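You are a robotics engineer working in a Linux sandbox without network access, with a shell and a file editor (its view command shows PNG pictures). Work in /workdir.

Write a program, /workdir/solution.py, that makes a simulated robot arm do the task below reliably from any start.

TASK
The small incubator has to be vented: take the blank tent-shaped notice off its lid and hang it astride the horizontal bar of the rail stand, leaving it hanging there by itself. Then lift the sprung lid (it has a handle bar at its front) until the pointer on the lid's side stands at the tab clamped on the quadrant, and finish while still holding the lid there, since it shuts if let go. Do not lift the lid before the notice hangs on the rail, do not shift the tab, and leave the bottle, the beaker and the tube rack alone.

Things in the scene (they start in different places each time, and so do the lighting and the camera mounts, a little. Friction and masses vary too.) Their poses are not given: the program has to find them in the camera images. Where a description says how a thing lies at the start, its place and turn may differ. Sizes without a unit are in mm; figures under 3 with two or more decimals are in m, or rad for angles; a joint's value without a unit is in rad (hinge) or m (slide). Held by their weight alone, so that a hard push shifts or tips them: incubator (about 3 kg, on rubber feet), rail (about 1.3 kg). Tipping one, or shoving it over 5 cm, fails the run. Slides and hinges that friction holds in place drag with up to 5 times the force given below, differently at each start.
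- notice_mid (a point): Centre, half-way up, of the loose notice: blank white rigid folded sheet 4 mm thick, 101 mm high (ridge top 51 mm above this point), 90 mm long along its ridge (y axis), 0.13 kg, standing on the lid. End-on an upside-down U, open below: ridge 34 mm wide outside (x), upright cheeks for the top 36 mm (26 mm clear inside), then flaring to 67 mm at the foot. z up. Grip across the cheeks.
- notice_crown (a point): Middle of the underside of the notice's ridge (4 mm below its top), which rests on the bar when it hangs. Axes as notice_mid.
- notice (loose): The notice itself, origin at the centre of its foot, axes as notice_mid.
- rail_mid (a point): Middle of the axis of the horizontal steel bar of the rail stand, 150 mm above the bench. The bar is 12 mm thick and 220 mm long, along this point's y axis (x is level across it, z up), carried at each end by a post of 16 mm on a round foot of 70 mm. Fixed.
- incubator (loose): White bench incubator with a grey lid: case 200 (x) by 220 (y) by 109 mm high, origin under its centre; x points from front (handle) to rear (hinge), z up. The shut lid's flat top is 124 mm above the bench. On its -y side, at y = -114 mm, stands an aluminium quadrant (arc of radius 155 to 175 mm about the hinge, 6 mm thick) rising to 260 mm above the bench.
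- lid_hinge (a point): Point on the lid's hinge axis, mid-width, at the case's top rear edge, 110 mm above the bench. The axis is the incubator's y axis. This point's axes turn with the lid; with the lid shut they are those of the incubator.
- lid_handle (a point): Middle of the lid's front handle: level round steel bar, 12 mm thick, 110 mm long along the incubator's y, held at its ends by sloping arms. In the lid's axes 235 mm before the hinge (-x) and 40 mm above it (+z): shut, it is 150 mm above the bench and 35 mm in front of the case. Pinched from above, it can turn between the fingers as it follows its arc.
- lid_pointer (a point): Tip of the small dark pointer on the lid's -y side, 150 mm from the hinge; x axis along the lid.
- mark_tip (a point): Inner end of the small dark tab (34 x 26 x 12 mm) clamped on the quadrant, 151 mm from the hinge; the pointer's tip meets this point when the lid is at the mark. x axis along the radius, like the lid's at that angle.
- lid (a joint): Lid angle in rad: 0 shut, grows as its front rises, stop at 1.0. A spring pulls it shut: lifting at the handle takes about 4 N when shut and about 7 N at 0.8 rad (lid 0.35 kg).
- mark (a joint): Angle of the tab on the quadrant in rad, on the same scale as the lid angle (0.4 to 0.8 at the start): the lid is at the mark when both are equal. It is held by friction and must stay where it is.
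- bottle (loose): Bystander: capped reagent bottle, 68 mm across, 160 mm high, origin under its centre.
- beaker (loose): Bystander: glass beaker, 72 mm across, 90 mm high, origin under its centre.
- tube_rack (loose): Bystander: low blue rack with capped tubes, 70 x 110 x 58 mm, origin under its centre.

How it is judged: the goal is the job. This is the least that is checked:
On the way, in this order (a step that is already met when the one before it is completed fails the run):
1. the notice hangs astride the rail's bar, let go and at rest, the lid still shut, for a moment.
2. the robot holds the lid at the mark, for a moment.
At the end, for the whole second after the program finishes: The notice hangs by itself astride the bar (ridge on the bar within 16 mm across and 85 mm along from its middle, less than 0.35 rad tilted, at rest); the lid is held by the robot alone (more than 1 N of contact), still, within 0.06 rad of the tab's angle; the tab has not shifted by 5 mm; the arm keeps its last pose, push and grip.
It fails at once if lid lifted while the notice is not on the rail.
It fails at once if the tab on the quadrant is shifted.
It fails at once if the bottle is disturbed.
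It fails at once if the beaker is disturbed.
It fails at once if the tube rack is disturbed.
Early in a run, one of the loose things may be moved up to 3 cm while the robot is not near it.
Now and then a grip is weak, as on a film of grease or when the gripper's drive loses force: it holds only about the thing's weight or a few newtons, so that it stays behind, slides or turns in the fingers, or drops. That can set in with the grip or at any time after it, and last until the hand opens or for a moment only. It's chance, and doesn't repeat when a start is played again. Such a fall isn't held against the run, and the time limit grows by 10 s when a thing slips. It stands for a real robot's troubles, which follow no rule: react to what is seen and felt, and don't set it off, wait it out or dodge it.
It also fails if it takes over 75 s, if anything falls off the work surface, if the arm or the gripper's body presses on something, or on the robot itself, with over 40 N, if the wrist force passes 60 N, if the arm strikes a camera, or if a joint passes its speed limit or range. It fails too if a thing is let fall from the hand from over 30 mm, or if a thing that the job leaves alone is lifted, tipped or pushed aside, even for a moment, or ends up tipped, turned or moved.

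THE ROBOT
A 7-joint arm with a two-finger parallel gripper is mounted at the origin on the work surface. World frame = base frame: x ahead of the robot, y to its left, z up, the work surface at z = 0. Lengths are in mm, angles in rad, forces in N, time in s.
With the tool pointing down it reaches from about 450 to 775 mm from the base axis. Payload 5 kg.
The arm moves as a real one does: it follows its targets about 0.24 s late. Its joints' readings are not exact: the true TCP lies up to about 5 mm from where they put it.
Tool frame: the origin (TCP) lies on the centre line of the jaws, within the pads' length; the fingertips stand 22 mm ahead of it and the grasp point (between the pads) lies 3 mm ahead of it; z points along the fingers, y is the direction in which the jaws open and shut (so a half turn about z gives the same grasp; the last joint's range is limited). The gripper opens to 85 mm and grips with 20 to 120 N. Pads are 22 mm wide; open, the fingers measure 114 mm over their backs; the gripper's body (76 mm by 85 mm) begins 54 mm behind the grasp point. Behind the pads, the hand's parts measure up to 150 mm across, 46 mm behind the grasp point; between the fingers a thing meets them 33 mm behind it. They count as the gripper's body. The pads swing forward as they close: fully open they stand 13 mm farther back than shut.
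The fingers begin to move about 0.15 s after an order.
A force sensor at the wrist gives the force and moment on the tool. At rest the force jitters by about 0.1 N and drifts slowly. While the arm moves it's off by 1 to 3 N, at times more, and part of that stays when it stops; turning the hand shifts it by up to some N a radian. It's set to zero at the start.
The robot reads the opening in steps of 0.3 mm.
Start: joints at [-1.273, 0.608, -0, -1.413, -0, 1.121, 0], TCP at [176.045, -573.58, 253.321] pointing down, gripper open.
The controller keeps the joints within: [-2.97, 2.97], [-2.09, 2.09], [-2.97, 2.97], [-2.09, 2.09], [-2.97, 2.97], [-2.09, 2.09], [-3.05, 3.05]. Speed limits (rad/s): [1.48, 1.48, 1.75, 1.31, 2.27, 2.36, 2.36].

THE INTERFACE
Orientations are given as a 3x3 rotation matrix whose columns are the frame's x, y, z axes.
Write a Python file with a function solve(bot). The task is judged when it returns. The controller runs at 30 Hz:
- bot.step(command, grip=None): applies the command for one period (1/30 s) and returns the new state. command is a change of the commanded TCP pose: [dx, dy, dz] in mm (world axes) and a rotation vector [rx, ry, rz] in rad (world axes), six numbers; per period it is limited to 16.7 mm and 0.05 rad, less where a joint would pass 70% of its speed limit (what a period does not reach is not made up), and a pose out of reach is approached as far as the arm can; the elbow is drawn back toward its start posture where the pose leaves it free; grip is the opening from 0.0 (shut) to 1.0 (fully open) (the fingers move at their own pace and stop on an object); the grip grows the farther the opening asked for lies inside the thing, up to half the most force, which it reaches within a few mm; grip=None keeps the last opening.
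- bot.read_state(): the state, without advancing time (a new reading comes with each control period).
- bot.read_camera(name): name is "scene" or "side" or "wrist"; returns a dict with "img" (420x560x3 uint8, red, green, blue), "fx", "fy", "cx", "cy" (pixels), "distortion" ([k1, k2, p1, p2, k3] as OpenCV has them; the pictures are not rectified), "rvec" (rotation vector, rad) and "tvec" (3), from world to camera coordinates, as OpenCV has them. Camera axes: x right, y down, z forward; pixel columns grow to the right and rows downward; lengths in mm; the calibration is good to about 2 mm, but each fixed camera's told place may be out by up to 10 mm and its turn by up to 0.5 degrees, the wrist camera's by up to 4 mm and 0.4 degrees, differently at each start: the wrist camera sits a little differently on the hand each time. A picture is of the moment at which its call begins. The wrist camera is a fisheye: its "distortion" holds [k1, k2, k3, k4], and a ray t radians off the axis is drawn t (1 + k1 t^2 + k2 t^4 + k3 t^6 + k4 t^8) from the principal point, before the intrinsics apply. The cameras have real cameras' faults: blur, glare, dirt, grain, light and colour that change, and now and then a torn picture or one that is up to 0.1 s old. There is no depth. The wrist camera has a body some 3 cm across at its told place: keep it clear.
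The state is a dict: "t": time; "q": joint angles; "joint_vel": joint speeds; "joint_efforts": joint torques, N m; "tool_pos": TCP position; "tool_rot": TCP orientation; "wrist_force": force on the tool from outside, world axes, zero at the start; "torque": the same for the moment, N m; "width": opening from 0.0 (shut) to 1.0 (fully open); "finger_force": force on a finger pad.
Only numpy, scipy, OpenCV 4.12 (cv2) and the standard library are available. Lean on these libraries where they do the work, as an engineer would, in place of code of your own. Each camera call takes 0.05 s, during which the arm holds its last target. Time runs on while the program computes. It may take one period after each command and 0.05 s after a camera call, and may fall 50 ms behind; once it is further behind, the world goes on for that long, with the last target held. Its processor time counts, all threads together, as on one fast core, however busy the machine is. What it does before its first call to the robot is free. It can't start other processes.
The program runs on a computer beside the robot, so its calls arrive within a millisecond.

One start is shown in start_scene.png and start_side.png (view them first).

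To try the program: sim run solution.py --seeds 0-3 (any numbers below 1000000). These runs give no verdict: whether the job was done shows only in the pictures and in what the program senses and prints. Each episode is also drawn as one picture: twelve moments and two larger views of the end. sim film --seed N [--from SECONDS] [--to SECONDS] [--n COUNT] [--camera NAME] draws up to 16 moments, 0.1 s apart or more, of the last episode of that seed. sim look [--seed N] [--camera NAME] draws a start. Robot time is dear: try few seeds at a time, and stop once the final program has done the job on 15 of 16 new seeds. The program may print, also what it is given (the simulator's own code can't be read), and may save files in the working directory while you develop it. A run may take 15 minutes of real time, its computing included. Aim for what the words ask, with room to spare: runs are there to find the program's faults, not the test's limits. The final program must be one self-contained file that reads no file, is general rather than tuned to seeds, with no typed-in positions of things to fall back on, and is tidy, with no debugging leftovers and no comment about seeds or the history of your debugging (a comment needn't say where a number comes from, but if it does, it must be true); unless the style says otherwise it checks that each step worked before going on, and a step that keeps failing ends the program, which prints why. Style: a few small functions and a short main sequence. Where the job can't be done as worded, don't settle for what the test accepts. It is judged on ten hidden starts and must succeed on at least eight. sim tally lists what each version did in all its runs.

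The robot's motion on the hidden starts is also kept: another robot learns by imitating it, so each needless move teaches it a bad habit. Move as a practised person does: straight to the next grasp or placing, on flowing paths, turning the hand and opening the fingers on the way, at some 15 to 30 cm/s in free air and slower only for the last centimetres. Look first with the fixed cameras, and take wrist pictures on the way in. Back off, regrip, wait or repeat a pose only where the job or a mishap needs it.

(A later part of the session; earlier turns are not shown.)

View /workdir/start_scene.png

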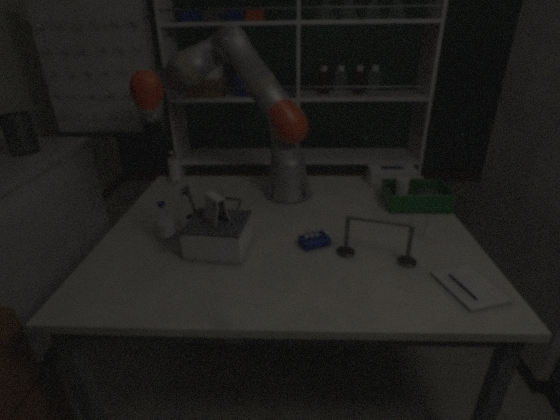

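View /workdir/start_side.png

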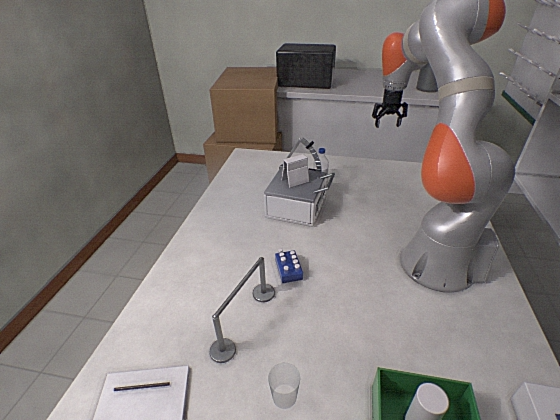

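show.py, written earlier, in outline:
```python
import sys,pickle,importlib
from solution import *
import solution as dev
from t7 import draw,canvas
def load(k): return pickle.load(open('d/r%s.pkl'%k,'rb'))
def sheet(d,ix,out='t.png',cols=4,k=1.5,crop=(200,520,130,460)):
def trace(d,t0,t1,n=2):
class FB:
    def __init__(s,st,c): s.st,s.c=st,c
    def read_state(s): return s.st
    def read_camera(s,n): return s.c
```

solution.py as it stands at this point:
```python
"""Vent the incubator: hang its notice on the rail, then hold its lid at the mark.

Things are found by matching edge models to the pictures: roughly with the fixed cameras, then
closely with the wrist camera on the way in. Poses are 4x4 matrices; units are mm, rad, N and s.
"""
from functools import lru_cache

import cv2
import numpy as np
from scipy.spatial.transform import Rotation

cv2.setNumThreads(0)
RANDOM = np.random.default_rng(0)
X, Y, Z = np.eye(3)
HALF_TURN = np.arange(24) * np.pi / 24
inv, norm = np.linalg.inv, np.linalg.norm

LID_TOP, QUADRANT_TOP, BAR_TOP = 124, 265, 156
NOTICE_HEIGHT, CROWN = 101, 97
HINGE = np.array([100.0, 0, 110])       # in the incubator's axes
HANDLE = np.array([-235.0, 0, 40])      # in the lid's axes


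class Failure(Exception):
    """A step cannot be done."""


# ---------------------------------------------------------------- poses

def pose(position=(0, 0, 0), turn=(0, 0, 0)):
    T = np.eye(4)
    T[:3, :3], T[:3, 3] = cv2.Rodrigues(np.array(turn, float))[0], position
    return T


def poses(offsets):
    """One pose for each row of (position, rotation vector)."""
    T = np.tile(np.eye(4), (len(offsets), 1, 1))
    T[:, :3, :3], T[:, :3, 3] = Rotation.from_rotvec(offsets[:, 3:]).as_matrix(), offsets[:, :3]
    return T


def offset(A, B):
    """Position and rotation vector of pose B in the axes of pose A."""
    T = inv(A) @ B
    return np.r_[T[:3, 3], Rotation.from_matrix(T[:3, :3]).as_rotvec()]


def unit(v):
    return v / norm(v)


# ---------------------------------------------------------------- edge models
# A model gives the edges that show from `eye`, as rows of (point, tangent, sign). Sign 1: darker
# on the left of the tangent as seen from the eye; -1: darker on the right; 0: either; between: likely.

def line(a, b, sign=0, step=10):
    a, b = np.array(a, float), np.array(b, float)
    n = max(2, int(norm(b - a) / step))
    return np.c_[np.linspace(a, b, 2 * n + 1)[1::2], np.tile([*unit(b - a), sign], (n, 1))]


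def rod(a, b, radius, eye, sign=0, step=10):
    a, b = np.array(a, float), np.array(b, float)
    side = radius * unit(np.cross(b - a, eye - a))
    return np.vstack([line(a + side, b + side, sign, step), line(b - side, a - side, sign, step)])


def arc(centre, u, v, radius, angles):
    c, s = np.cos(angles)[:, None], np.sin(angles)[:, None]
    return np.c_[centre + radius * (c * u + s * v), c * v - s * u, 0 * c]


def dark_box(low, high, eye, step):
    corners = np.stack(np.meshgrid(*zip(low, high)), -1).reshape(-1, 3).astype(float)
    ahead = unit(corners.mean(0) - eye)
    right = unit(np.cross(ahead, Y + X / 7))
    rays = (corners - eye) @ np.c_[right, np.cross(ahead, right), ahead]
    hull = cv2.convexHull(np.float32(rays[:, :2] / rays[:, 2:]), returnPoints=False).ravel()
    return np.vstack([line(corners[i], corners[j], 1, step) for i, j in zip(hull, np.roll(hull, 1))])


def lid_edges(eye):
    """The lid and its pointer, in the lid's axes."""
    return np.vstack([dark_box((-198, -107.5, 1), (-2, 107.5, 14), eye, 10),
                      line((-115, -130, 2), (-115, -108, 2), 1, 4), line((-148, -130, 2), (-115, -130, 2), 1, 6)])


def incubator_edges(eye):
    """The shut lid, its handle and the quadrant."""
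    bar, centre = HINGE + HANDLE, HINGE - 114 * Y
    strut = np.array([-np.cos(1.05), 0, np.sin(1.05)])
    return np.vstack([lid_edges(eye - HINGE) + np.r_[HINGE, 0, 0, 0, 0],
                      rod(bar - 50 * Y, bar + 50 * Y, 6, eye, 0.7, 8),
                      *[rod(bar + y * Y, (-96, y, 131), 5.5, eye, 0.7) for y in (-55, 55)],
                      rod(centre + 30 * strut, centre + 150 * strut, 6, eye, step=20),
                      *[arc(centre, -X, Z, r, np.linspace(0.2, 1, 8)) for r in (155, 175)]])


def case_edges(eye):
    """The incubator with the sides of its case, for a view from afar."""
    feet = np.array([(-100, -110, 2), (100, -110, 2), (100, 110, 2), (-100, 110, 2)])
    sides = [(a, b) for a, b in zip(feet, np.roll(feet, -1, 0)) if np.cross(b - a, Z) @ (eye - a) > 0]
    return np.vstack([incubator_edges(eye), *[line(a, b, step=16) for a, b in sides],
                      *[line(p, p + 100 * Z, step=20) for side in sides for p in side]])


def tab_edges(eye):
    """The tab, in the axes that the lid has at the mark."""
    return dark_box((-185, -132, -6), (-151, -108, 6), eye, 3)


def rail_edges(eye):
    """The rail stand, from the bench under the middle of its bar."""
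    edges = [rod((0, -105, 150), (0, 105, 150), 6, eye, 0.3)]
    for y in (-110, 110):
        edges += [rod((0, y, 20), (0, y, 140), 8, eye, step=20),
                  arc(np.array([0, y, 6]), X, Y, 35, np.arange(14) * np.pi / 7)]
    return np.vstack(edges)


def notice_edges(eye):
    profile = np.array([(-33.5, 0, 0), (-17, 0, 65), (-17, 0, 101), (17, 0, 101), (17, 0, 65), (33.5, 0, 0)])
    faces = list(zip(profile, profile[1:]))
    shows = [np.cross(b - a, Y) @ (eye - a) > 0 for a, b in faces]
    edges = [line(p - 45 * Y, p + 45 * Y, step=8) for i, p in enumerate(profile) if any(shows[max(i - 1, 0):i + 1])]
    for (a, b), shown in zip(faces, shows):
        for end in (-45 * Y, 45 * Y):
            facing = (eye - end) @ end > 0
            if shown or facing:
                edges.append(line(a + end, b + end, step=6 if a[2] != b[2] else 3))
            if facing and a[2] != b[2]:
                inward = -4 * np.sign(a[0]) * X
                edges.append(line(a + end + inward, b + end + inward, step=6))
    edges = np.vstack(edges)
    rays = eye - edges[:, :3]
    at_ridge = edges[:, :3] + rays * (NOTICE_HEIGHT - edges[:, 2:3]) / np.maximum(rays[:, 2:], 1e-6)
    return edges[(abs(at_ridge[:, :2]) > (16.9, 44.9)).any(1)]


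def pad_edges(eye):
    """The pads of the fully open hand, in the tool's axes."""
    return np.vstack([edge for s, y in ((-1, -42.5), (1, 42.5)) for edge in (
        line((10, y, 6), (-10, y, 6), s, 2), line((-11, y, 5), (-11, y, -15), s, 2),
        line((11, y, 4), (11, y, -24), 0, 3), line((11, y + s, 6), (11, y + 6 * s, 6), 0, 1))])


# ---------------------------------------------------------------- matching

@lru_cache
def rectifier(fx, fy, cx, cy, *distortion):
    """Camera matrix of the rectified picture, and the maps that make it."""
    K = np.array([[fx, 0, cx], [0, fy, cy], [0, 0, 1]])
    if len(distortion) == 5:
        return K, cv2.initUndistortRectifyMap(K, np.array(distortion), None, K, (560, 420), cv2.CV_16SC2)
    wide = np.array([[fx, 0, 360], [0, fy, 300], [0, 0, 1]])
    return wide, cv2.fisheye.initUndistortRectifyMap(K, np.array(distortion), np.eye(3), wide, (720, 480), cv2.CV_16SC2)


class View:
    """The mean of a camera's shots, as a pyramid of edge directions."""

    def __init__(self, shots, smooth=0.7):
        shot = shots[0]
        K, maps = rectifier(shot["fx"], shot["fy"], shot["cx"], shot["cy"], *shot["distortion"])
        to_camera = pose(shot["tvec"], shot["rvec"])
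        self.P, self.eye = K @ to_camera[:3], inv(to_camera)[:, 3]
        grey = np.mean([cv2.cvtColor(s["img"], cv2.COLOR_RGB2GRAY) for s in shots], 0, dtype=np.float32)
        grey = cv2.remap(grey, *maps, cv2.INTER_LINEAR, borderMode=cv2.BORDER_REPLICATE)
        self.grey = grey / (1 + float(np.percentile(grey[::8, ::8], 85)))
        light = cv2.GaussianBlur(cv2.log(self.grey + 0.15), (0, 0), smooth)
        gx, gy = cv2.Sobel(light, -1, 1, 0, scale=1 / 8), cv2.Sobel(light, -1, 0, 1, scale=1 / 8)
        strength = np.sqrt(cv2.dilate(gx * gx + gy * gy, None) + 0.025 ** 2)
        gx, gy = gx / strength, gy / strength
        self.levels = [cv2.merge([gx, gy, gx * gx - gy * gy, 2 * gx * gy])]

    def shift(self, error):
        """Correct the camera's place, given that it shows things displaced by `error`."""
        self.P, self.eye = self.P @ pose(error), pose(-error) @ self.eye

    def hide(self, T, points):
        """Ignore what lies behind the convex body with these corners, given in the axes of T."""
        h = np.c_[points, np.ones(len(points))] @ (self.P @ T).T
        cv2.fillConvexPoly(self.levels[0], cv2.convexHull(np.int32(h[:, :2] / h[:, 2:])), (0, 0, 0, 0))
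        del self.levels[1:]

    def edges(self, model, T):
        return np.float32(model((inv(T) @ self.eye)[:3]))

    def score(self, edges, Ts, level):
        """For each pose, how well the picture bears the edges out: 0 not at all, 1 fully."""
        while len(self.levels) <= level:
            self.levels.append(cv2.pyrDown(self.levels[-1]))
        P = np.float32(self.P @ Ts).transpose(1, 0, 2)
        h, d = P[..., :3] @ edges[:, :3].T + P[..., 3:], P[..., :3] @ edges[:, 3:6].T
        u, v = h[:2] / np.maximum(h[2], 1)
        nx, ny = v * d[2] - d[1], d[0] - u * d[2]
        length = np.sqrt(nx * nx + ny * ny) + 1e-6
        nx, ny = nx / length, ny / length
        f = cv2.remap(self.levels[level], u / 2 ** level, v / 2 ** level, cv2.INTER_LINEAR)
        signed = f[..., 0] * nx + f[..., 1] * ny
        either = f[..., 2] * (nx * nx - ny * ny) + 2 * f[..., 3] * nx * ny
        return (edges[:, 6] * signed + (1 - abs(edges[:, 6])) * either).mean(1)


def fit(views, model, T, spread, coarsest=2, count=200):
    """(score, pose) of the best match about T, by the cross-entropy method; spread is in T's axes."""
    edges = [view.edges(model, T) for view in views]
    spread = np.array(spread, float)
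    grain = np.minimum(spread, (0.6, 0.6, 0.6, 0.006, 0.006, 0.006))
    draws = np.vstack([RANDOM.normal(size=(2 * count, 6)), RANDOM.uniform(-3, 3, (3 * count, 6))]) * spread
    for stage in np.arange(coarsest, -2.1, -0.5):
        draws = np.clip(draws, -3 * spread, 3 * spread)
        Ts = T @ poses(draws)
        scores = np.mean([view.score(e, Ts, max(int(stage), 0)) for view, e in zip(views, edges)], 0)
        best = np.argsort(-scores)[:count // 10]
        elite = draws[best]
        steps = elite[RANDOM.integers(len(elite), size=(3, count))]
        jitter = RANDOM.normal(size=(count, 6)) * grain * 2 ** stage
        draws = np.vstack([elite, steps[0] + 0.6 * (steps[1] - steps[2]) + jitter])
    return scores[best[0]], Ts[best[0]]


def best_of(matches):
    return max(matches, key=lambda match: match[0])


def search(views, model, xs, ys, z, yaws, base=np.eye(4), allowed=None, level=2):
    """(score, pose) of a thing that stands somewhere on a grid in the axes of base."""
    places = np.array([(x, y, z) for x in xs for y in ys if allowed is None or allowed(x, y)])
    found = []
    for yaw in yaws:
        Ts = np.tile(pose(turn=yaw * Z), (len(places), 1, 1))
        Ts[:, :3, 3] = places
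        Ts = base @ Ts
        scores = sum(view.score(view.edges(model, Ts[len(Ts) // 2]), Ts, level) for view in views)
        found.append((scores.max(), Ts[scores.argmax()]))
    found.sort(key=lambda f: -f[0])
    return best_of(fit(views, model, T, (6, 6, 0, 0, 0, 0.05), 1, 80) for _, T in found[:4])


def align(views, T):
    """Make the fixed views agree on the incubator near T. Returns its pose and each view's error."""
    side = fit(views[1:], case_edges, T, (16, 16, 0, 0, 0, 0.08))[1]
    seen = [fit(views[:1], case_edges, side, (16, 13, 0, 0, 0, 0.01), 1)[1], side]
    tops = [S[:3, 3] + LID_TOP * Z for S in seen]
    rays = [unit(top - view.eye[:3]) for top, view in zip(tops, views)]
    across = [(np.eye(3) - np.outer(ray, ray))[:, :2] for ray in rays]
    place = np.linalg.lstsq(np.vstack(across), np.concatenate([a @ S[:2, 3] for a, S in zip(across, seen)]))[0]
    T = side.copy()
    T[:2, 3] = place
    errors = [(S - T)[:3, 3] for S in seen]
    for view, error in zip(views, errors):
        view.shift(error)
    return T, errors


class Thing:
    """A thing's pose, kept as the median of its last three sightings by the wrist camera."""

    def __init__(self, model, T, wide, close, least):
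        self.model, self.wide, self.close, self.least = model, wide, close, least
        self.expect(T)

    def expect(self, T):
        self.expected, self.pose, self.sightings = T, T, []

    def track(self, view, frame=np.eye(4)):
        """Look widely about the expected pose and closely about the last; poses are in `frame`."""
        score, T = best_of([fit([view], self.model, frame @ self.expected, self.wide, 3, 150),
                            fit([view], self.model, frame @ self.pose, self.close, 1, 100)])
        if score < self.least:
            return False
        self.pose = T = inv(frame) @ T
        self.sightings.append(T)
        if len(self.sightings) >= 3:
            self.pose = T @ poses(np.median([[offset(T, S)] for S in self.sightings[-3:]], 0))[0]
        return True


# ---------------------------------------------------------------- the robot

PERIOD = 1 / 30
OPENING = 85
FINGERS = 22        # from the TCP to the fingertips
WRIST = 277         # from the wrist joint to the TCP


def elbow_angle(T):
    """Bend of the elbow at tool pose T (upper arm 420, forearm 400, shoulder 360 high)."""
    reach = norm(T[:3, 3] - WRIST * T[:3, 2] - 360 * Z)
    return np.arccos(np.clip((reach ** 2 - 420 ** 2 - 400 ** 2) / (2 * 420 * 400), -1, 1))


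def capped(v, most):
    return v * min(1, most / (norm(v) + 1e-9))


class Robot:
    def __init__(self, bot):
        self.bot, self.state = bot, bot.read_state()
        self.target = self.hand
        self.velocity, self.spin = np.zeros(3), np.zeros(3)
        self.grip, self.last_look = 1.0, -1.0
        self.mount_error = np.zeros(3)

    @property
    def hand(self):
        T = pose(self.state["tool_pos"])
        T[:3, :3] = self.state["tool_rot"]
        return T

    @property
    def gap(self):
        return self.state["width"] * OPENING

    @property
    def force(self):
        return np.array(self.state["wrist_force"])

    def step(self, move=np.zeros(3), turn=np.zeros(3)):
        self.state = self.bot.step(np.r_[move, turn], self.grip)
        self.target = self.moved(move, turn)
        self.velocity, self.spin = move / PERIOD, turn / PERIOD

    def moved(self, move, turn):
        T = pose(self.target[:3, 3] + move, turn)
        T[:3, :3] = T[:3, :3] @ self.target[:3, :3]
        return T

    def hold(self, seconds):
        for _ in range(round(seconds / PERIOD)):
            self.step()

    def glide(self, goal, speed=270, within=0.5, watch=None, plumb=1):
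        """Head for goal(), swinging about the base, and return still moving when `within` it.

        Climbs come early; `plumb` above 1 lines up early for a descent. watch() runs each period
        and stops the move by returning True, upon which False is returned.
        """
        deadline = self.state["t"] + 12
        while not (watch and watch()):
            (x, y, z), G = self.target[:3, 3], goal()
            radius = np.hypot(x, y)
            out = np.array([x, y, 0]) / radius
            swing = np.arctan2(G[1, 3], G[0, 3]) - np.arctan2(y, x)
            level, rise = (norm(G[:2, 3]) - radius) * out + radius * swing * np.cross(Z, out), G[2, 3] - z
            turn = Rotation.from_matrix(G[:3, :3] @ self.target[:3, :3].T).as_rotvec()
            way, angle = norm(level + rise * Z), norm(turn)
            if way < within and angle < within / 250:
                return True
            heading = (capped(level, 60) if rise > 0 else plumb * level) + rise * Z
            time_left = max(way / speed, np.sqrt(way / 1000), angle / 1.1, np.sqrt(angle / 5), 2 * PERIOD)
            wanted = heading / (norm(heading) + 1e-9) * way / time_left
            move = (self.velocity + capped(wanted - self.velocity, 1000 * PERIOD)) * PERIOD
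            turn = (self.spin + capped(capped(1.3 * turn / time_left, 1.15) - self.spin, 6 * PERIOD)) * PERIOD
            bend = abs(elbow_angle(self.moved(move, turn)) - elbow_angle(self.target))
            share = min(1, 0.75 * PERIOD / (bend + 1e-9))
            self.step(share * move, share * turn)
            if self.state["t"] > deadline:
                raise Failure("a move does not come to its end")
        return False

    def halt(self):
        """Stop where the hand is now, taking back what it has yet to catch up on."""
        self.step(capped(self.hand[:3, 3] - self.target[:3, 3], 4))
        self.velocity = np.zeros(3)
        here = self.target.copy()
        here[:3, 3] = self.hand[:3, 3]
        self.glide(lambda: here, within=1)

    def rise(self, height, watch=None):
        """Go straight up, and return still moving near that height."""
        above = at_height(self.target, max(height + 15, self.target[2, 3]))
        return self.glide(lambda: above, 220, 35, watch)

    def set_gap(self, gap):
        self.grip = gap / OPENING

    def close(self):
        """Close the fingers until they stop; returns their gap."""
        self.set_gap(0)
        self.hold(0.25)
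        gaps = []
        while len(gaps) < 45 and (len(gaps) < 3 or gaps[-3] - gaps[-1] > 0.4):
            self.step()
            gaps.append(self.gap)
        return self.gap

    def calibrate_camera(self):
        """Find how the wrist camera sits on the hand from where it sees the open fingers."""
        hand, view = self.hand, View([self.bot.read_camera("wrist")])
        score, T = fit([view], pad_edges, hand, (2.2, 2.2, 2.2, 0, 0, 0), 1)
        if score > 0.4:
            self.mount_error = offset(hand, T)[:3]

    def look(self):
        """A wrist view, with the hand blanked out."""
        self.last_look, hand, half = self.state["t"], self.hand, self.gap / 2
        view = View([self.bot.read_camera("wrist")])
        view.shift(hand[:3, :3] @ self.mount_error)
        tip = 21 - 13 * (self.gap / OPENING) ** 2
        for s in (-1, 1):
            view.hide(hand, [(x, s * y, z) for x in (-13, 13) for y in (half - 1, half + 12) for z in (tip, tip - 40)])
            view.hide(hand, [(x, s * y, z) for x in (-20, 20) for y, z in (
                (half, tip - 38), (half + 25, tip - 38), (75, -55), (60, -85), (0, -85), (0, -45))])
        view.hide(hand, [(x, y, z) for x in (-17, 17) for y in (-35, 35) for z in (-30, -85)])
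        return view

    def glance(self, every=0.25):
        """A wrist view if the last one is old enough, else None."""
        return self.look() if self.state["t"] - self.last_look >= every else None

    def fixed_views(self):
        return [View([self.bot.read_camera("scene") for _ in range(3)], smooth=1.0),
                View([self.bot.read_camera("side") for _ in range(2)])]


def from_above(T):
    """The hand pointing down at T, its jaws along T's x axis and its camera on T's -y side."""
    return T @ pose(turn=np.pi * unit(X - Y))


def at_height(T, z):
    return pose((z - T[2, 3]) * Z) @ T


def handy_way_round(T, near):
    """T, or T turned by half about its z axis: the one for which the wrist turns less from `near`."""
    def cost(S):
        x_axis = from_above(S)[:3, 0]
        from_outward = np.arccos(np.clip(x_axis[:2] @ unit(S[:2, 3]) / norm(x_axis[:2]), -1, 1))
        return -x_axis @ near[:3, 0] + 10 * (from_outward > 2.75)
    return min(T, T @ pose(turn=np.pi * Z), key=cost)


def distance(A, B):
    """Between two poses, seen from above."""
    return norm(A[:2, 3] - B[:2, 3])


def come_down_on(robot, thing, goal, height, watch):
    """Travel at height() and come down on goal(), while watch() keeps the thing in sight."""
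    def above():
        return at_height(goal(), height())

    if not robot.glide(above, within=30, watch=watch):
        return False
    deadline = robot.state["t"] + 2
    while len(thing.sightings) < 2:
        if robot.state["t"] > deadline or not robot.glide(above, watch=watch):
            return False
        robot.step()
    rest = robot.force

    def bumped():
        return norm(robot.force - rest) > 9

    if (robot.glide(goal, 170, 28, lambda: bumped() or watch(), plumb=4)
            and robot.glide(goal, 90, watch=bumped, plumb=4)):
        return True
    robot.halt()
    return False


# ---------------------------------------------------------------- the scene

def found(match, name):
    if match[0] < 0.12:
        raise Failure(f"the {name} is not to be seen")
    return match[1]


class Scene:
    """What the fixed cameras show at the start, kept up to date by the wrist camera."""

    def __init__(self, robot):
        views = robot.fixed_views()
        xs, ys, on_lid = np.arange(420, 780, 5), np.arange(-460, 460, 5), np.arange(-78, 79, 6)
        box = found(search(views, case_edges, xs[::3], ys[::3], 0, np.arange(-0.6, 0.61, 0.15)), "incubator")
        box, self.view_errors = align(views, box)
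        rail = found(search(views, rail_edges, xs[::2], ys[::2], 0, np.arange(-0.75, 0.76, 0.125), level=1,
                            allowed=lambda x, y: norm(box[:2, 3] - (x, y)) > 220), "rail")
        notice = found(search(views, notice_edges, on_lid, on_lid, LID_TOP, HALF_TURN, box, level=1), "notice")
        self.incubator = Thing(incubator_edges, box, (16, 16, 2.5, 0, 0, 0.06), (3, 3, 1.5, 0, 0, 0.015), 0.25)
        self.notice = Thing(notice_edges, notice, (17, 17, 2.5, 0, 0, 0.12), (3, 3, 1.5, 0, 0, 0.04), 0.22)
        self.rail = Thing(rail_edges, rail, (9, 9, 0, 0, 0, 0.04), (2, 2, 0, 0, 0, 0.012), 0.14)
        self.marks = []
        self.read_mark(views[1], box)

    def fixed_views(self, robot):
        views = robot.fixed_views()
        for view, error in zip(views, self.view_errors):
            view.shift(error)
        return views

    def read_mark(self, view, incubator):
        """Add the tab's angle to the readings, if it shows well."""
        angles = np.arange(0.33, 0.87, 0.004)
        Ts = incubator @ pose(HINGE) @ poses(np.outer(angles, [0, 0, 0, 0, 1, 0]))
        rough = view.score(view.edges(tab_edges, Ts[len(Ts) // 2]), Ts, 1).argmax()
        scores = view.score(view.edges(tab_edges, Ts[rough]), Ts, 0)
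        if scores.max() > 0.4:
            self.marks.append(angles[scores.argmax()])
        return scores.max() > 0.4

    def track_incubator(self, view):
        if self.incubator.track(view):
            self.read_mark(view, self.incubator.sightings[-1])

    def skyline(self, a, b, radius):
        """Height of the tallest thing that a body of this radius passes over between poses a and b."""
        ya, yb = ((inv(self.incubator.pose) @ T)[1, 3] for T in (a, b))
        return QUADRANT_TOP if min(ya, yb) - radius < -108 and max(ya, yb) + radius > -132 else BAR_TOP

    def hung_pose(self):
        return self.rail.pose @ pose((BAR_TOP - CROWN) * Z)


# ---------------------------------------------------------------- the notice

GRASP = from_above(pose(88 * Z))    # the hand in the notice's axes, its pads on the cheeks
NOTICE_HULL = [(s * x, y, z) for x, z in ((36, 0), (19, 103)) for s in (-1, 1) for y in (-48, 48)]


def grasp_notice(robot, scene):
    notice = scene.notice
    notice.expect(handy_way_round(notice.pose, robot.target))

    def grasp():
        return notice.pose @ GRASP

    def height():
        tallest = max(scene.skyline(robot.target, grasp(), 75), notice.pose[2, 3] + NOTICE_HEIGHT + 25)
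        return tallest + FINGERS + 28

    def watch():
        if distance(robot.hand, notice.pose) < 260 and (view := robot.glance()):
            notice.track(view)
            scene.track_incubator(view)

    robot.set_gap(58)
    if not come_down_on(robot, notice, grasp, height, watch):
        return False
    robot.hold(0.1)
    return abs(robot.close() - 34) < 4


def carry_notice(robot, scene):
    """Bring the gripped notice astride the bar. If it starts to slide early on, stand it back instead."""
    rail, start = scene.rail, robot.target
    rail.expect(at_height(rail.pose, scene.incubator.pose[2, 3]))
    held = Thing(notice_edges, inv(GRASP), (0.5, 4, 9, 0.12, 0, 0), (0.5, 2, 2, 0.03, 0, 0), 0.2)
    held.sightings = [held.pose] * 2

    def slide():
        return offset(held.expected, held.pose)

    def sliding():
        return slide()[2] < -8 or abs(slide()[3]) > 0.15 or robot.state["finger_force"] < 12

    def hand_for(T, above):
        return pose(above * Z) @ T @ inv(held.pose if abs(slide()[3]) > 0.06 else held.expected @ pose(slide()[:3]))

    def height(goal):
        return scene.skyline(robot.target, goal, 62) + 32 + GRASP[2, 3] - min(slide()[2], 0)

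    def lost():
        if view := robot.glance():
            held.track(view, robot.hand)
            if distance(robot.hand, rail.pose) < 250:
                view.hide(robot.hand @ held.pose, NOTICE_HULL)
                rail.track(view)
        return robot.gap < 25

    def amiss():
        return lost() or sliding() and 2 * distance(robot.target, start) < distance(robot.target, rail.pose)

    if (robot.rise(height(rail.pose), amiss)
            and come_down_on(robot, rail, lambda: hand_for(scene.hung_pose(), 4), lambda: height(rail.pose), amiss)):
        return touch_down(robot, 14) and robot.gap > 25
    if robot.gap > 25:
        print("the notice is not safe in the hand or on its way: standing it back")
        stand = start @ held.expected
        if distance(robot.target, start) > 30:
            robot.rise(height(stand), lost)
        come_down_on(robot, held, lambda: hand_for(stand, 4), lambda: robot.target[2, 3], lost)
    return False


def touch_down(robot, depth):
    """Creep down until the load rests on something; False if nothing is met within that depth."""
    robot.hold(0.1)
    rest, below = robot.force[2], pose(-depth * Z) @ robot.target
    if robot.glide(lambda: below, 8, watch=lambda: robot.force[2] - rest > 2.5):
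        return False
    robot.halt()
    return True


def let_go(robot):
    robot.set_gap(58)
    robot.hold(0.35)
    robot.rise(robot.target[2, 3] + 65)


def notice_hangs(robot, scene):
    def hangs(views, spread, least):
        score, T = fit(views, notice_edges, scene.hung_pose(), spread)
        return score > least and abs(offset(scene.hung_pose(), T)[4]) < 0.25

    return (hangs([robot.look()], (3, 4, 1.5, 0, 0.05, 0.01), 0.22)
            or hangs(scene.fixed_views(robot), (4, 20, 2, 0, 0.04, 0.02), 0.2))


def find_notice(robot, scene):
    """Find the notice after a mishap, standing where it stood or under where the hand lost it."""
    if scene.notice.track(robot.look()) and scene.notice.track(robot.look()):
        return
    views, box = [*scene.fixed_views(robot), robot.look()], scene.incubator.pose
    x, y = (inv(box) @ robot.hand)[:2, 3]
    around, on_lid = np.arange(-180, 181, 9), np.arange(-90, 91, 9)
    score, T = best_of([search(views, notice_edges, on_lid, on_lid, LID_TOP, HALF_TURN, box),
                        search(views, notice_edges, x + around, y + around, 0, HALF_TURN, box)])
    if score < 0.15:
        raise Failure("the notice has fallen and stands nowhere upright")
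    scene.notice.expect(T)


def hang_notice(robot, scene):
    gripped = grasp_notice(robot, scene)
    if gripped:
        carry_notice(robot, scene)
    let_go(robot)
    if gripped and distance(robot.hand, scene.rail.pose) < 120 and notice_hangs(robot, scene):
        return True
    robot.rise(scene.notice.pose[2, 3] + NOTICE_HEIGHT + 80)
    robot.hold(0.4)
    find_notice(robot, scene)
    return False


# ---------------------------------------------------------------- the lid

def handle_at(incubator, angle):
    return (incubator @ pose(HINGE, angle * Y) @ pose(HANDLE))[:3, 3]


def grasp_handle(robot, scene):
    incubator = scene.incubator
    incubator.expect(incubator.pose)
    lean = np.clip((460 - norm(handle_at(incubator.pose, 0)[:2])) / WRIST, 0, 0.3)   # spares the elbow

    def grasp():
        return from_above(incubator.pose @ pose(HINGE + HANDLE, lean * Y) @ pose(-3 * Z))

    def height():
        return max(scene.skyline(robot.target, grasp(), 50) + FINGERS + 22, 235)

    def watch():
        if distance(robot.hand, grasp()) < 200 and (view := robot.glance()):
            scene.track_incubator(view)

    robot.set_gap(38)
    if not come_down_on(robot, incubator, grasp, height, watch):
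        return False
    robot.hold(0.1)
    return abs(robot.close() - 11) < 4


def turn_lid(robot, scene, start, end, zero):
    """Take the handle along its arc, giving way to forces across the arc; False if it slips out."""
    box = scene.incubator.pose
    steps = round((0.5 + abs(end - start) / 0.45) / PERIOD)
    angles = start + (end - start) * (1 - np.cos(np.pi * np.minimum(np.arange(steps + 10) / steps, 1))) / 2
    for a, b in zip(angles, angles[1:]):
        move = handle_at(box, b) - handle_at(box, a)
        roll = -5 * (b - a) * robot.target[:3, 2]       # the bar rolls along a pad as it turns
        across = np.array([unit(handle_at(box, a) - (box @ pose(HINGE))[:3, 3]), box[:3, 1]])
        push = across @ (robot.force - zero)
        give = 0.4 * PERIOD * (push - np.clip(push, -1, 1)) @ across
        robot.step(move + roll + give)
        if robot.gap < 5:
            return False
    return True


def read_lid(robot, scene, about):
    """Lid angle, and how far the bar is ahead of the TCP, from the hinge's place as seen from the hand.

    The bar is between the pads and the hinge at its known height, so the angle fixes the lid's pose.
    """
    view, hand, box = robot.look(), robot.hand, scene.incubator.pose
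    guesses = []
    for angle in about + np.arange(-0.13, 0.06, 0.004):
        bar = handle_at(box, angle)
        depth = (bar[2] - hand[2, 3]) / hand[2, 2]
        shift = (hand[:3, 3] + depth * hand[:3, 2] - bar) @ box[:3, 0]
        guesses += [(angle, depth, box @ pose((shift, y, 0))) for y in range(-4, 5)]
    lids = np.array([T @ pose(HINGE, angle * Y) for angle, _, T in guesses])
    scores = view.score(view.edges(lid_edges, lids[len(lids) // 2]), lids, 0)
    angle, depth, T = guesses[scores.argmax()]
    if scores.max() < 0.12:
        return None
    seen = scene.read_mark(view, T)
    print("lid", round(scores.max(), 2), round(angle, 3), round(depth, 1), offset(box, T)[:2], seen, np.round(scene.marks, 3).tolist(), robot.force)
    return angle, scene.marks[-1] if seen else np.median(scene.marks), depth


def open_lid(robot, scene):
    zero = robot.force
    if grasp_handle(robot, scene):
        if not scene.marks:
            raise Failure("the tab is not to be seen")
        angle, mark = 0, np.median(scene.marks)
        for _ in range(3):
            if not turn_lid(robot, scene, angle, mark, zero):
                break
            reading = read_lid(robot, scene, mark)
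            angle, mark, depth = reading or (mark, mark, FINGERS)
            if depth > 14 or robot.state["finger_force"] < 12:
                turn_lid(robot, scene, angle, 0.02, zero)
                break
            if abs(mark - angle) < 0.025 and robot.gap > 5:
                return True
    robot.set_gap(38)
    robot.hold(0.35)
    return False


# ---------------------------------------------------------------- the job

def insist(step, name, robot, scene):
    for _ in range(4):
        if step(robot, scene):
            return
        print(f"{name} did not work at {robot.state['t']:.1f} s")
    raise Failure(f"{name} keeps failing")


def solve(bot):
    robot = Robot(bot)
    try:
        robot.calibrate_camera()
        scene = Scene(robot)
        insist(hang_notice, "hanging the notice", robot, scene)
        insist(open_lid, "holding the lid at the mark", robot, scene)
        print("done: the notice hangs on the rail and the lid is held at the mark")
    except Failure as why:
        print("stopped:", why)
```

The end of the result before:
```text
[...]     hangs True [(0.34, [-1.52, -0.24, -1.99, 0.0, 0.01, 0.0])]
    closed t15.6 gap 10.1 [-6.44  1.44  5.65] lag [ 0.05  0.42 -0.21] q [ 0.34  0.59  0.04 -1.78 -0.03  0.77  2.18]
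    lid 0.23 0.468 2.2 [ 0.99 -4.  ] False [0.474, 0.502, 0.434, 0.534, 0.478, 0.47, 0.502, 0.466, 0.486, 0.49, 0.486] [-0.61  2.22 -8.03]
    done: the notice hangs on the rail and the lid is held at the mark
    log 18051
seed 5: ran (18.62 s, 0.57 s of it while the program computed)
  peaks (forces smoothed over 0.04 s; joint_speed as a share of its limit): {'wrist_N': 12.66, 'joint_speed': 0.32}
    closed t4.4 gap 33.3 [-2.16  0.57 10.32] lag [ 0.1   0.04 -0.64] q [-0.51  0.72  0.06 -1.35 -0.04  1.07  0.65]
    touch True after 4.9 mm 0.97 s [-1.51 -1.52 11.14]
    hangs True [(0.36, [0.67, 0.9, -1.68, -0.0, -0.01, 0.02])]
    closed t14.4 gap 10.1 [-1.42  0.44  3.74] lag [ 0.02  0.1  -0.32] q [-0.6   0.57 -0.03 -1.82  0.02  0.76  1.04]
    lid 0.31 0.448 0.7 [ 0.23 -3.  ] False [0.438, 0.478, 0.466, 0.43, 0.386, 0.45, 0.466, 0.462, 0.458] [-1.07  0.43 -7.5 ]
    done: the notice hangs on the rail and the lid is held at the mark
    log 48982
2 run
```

```bash
cd /workdir; cat > t10.py <<'E'
from show import *
np.set_printoptions(precision=3,suppress=True,linewidth=170)
T=[]
for key,a,m,dx in ((28410,.668,.683,.7),(12509,.808,.822,1),(18051,.468,.486,1),(48982,.448,.46,.2)):
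    d=load(key);F=[f for f in d['fits'] if f[1]=='incubator_edges'];F=[max(F[i:i+2],key=lambda f:f[2]) for i in range(0,len(F),2)]
    I=F[-1][3];print([(f[0],round(float(f[2]),2),offset(I,f[3])[:3].round(1).tolist()) for f in F])
    r,v=replay(d,-1);L=I@pose((dx,0,0))@pose(HINGE,a*Y);M=I@pose((dx,0,0))@pose(HINGE,m*Y)
    for name,mod,P in(('lid',lid_edges,L),('tab',tab_edges,M)):
        print(name,v.score(v.edges(mod,P),np.array([P@pose(y*Y) for y in range(-6,5)]),0).round(2))
    s,P=fit([v],tab_edges,M,(1,2,0,0,.02,0),1);print(s,offset(M,P))
    v.grey=v.grey**.7;im=canvas(v,3);draw(v,lid_edges,L,im,3);draw(v,tab_edges,M,im,3,(0,255,255));T.append(im[120*3:400*3,160*3:460*3])
cv2.imwrite('t.png',np.vstack([np.hstack(T[:2]),np.hstack(T[2:])]))
E
python3 t10.py
```

View /workdir/t.png

```text
[(6, 0.12, [36.3, -43.7, -6.0]), (7, 0.2, [2.5, -2.7, 3.2]), (8, 0.24, [2.2, -2.2, 1.3]), (9, 0.23, [2.3, -2.7, 2.4]), (10, 0.19, [2.2, -32.1, -1.5]), (11, 0.3, [2.1, 1.0, 1.4]), (12, 0.33, [2.0, 0.4, 1.2]), (13, 0.33, [2.0, 0.5, 0.9]), (31, 0.28, [2.8, -2.5, 3.3]), (32, 0.36, [1.9, -0.7, 2.6]), (33, 0.35, [0.8, 0.4, 2.0]), (34, 0.35, [-0.2, 0.1, -0.0]), (35, 0.51, [0.2, 0.0, -0.0]), (36, 0.48, [0.0, 0.0, 0.0])]
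lid [0.29 0.32 0.33 0.34 0.33 0.28 0.3  0.32 0.27 0.24 0.25]
tab [ 0.02  0.15  0.27  0.3   0.37  0.51  0.53  0.31  0.06 -0.05 -0.01]
0.61862993 [ 3.    -1.048 -0.    -0.    -0.009 -0.   ]
[(6, 0.37, [-1.9, -0.7, -0.4]), (7, 0.42, [-2.3, -1.0, 1.5]), (8, 0.42, [-1.9, -0.7, 0.9]), (9, 0.44, [-1.4, -0.2, 1.6]), (10, 0.48, [-0.9, -0.7, 1.7]), (11, 0.45, [-0.8, -0.3, 1.6]), (34, 0.59, [-0.3, -0.7, 1.0]), (35, 0.61, [-0.3, -0.6, 1.1]), (36, 0.54, [-0.8, -0.1, 1.1]), (37, 0.48, [-0.6, -0.2, 1.5]), (38, 0.43, [0.0, 0.0, 0.0])]
lid [0.29 0.3  0.32 0.3  0.22 0.16 0.19 0.22 0.19 0.15 0.17]
tab [ 0.16  0.36  0.4   0.35  0.42  0.55  0.47  0.21 -0.   -0.    0.05]
0.6382402 [ 3.    -1.326  0.    -0.    -0.008  0.   ]
[(6, 0.03, [-13.3, -48.3, -5.3]), (7, 0.11, [-3.9, -0.4, -5.3]), (8, 0.29, [-0.0, -2.9, 0.2]), (9, 0.43, [0.2, -1.7, -0.5]), (10, 0.49, [0.9, -1.5, 0.4]), (11, 0.52, [1.1, -1.4, 0.6]), (12, 0.51, [1.0, -1.7, 0.3]), (13, 0.48, [0.9, -1.5, 0.3]), (14, 0.45, [0.7, -1.5, 0.0]), (31, 0.31, [0.1, -0.6, -0.8]), (32, 0.39, [0.4, -0.2, 0.1]), (33, 0.38, [-0.7, 5.1, -1.5]), (34, 0.41, [0.4, 0.1, -0.9]), (35, 0.49, [0.2, 0.4, -0.3]), (36, 0.42, [-0.0, 0.0, 0.0])]
lid [0.21 0.23 0.24 0.23 0.18 0.14 0.18 0.21 0.19 0.17 0.16]
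tab [0.14 0.29 0.31 0.29 0.32 0.37 0.36 0.23 0.09 0.01 0.05]
0.44261152 [ 3.    -1.769  0.    -0.    -0.018  0.   ]
[(6, 0.26, [-2.5, -2.2, 0.5]), (7, 0.39, [-0.6, -0.8, -1.0]), (8, 0.41, [-0.7, -1.1, 0.5]), (9, 0.39, [-0.0, 0.8, 0.1]), (10, 0.41, [0.4, -0.1, 1.5]), (11, 0.44, [0.1, 0.6, 1.4]), (29, 0.53, [-0.7, 0.7, 0.5]), (30, 0.65, [-0.6, 1.0, 0.6]), (31, 0.65, [-0.8, 0.6, 0.6]), (32, 0.52, [-0.2, 0.1, 0.3]), (33, 0.48, [0.0, 0.0, 0.0])]
lid [0.25 0.26 0.27 0.3  0.28 0.22 0.22 0.24 0.19 0.12 0.16]
tab [0.08 0.28 0.35 0.29 0.34 0.45 0.44 0.3  0.16 0.02 0.05]
0.55081224 [ 2.997 -1.551  0.    -0.    -0.021  0.   ]
```

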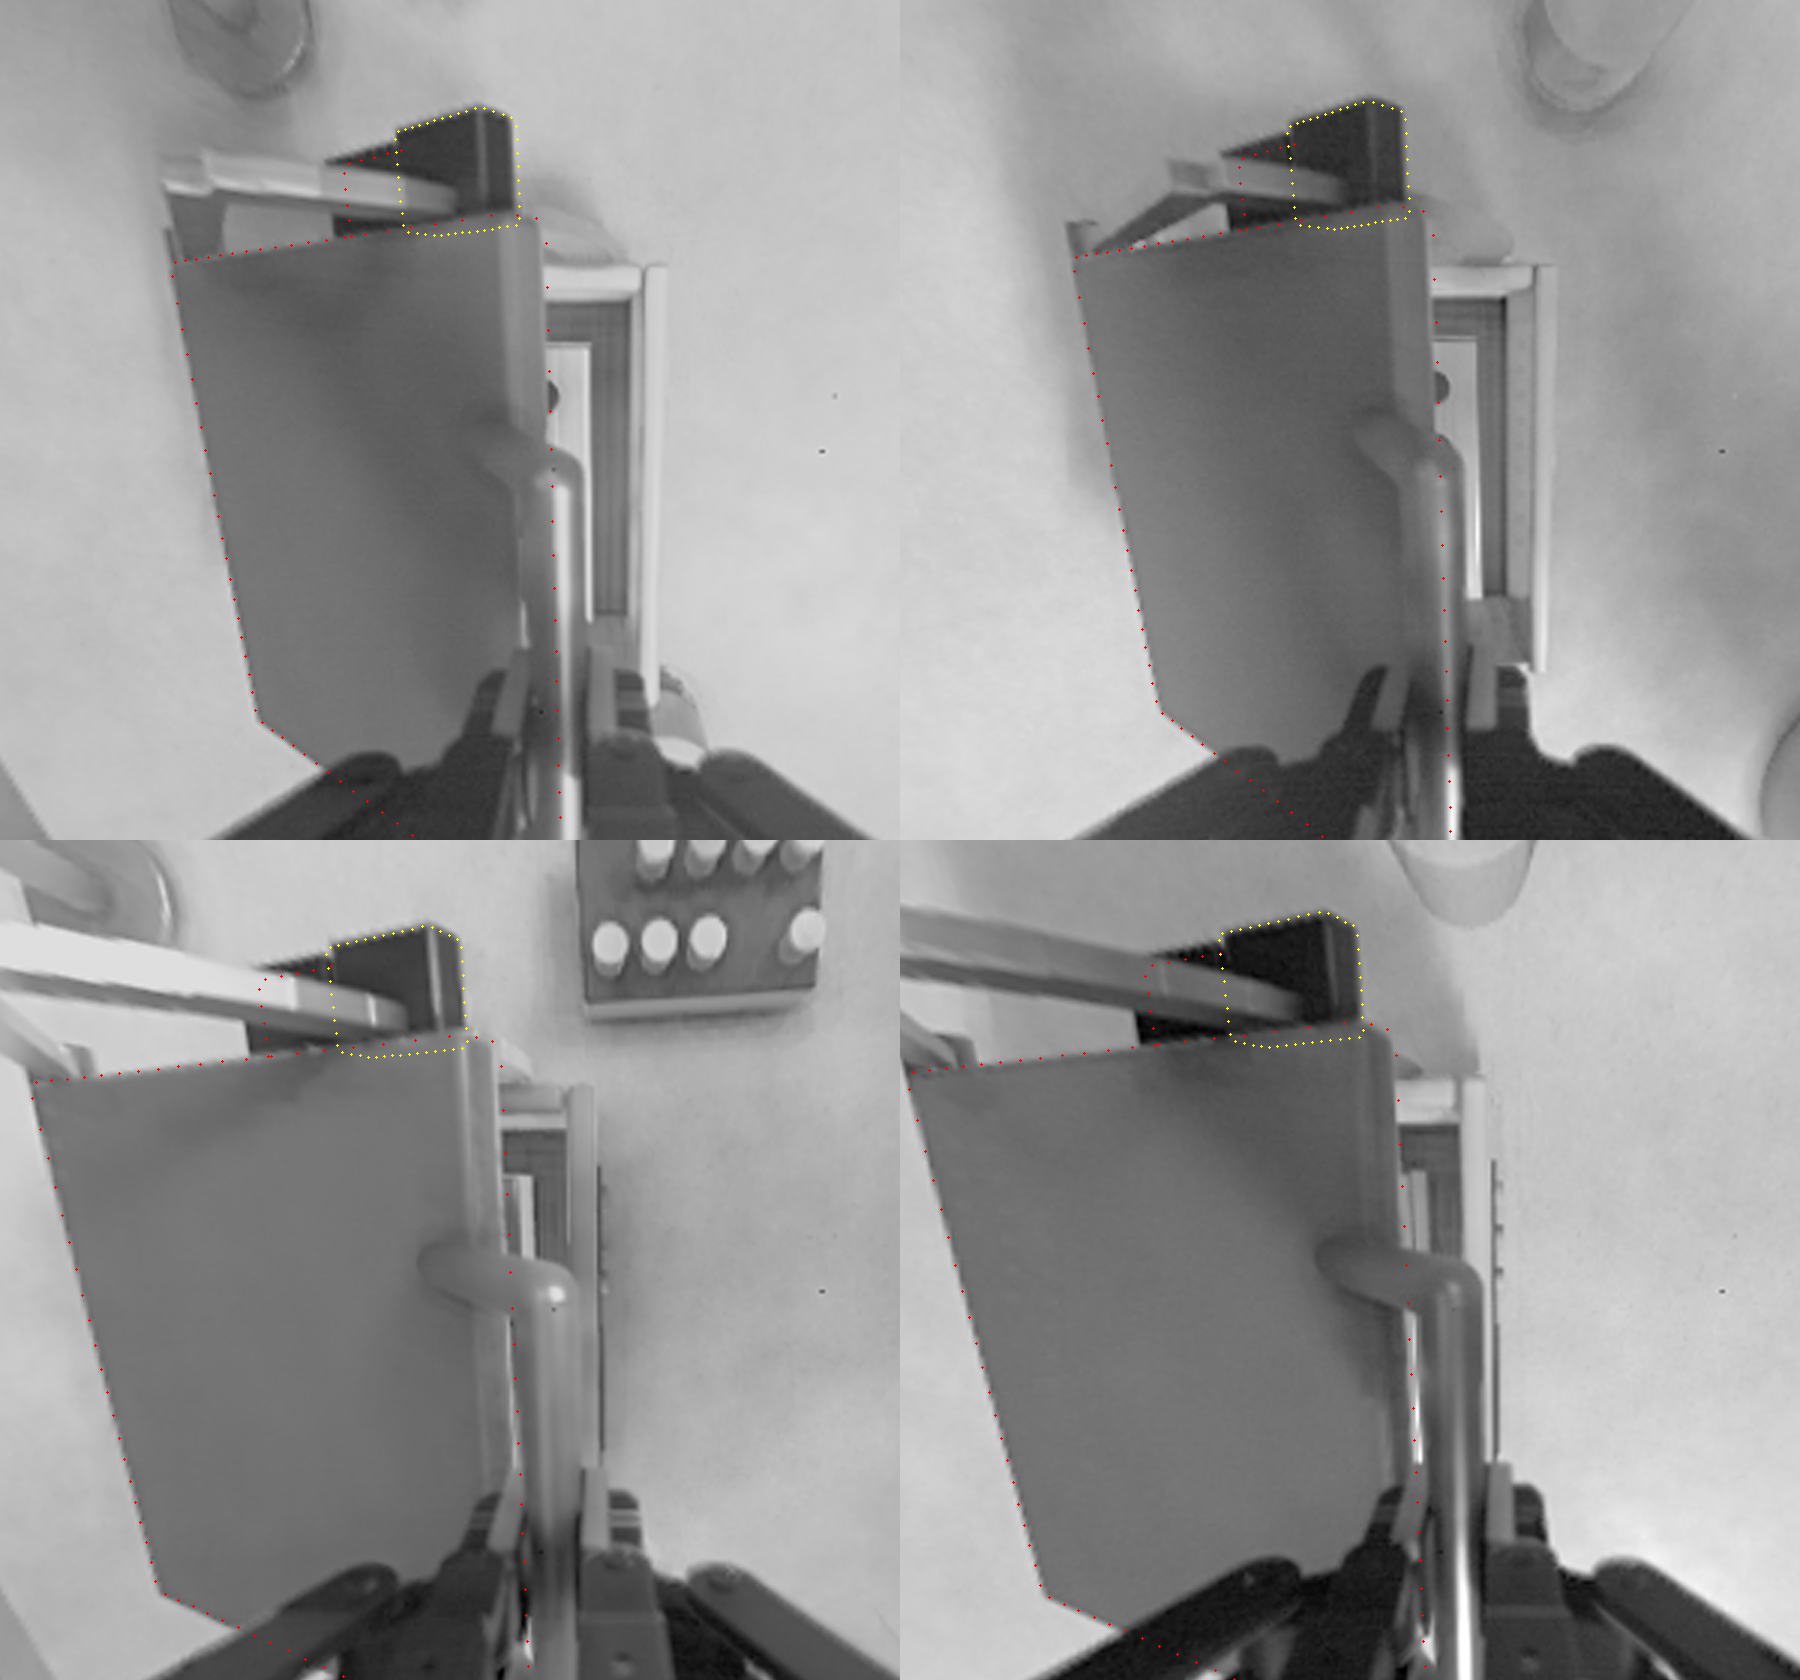

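```bash
cd /workdir; cat > t11.py <<'E'
from show import *
np.set_printoptions(precision=2,suppress=True,linewidth=170)
W=[];TB=[]
for key in (28410,12509,18051,48982,48318,49413):
    d=load(key);F=[f for f in d['fits'] if f[1]=='incubator_edges' and f[2]>.27]
    for i in sorted({f[0] for f in F}):
        r,v=replay(d,i);s,I=fit([v],incubator_edges,max([f for f in F if f[0]==i],key=lambda f:f[2])[3],(1,1,1,0,0,.005),1)
        e=(inv(I)@v.eye)[:3]
        if s>.35 and abs(d['pics'][i][1]['joint_vel']).max()<.45: W.append((v,I@pose(HINGE),e,key,i))
d=pickle.load(open('d/f1.pkl','rb'))
W.sort(key=lambda w:w[2][1]);print(len(W),[w[2].round().tolist() for w in W[:8]],[w[2].round().tolist() for w in W[-4:]])
for name,WW in (('from -y',W[:10]),('all',W)):
  B=dict(r0=113,r1=150,y0=-131,z0=0,z1=6)
  def m(g):
    def f(e):
        E=dark_box((-g['r1'],g['y0'],g['z0']),(-g['r0'],-100,g['z1']),e,2);return E[E[:,1]<-112]
    return f
  for it in range(5):
    for k in B:
        c=B[k]+.5*np.arange(-8,9)
        S=[np.mean([v.score(v.edges(m({**B,k:x}),T),T[None],0)[0] for v,T,*_ in WW]) for x in c];B[k]=float(c[np.argmax(S)])
  print(name,B,max(S))
T=[]
for v,H,e,key,i in W[:8]:
    k=8;v.grey=v.grey**.6;im=canvas(v,k)
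    for z,col in((0,(0,0,255)),(7,(0,255,0)),(14,(255,0,0))): draw(v,lambda e:np.vstack([line((-150,-131,z),(-113,-131,z),0,3),line((-113,-131,z),(-113,-108,z),0,3)]),H,im,k,col)
    p=v.P@H@[-130,-120,5,1];T.append(cv2.getRectSubPix(im,(480,480),tuple(p[:2]/p[2]*k)))
cv2.imwrite('t.png',np.vstack([np.hstack(T[:4]),np.hstack(T[4:])]))
# side camera
SV=[]
for i in range(12):
    d=pickle.load(open('d/p%d.pkl'%i,'rb'));V=[View(d['scene'],1),View(d['side'])]
    I,_=align(V,search(V,case_edges,np.arange(440,780,15),np.arange(-440,440,15),0,np.arange(-.6,.61,.15))[1]);SV.append((V[1],fit(V[1:],incubator_edges,I,(2,2,0,0,0,.01),1)[1]@pose(HINGE)))
for z in range(-2,16,2): print(z,np.mean([v.score(np.float32(line((-145,-131,z),(-118,-131,z),1,3)),T[None],0)[0] for v,T in SV]).round(2),end='; ')
E
python3 t11.py
```

View /workdir/t.png

```text
44 [[-124.0, -259.0, 438.0], [-68.0, -214.0, 436.0], [-57.0, -214.0, 441.0], [38.0, -193.0, 442.0], [-22.0, -170.0, 440.0], [-24.0, -168.0, 437.0], [-32.0, -159.0, 432.0], [220.0, -158.0, 438.0]] [[142.0, 7.0, 439.0], [111.0, 47.0, 437.0], [93.0, 68.0, 423.0], [85.0, 77.0, 397.0]]
from -y {'r0': 117.0, 'r1': 150.5, 'y0': -127.5, 'z0': 2.0, 'z1': 8.5} 0.7477628
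all {'r0': 116.5, 'r1': 149.5, 'y0': -130.0, 'z0': 2.5, 'z1': 7.0} 0.4839432
-2 -0.22; 0 0.06; 2 0.35; 4 0.56; 6 0.66; 8 0.63; 10 0.5; 12 0.32; 14 0.16;
```

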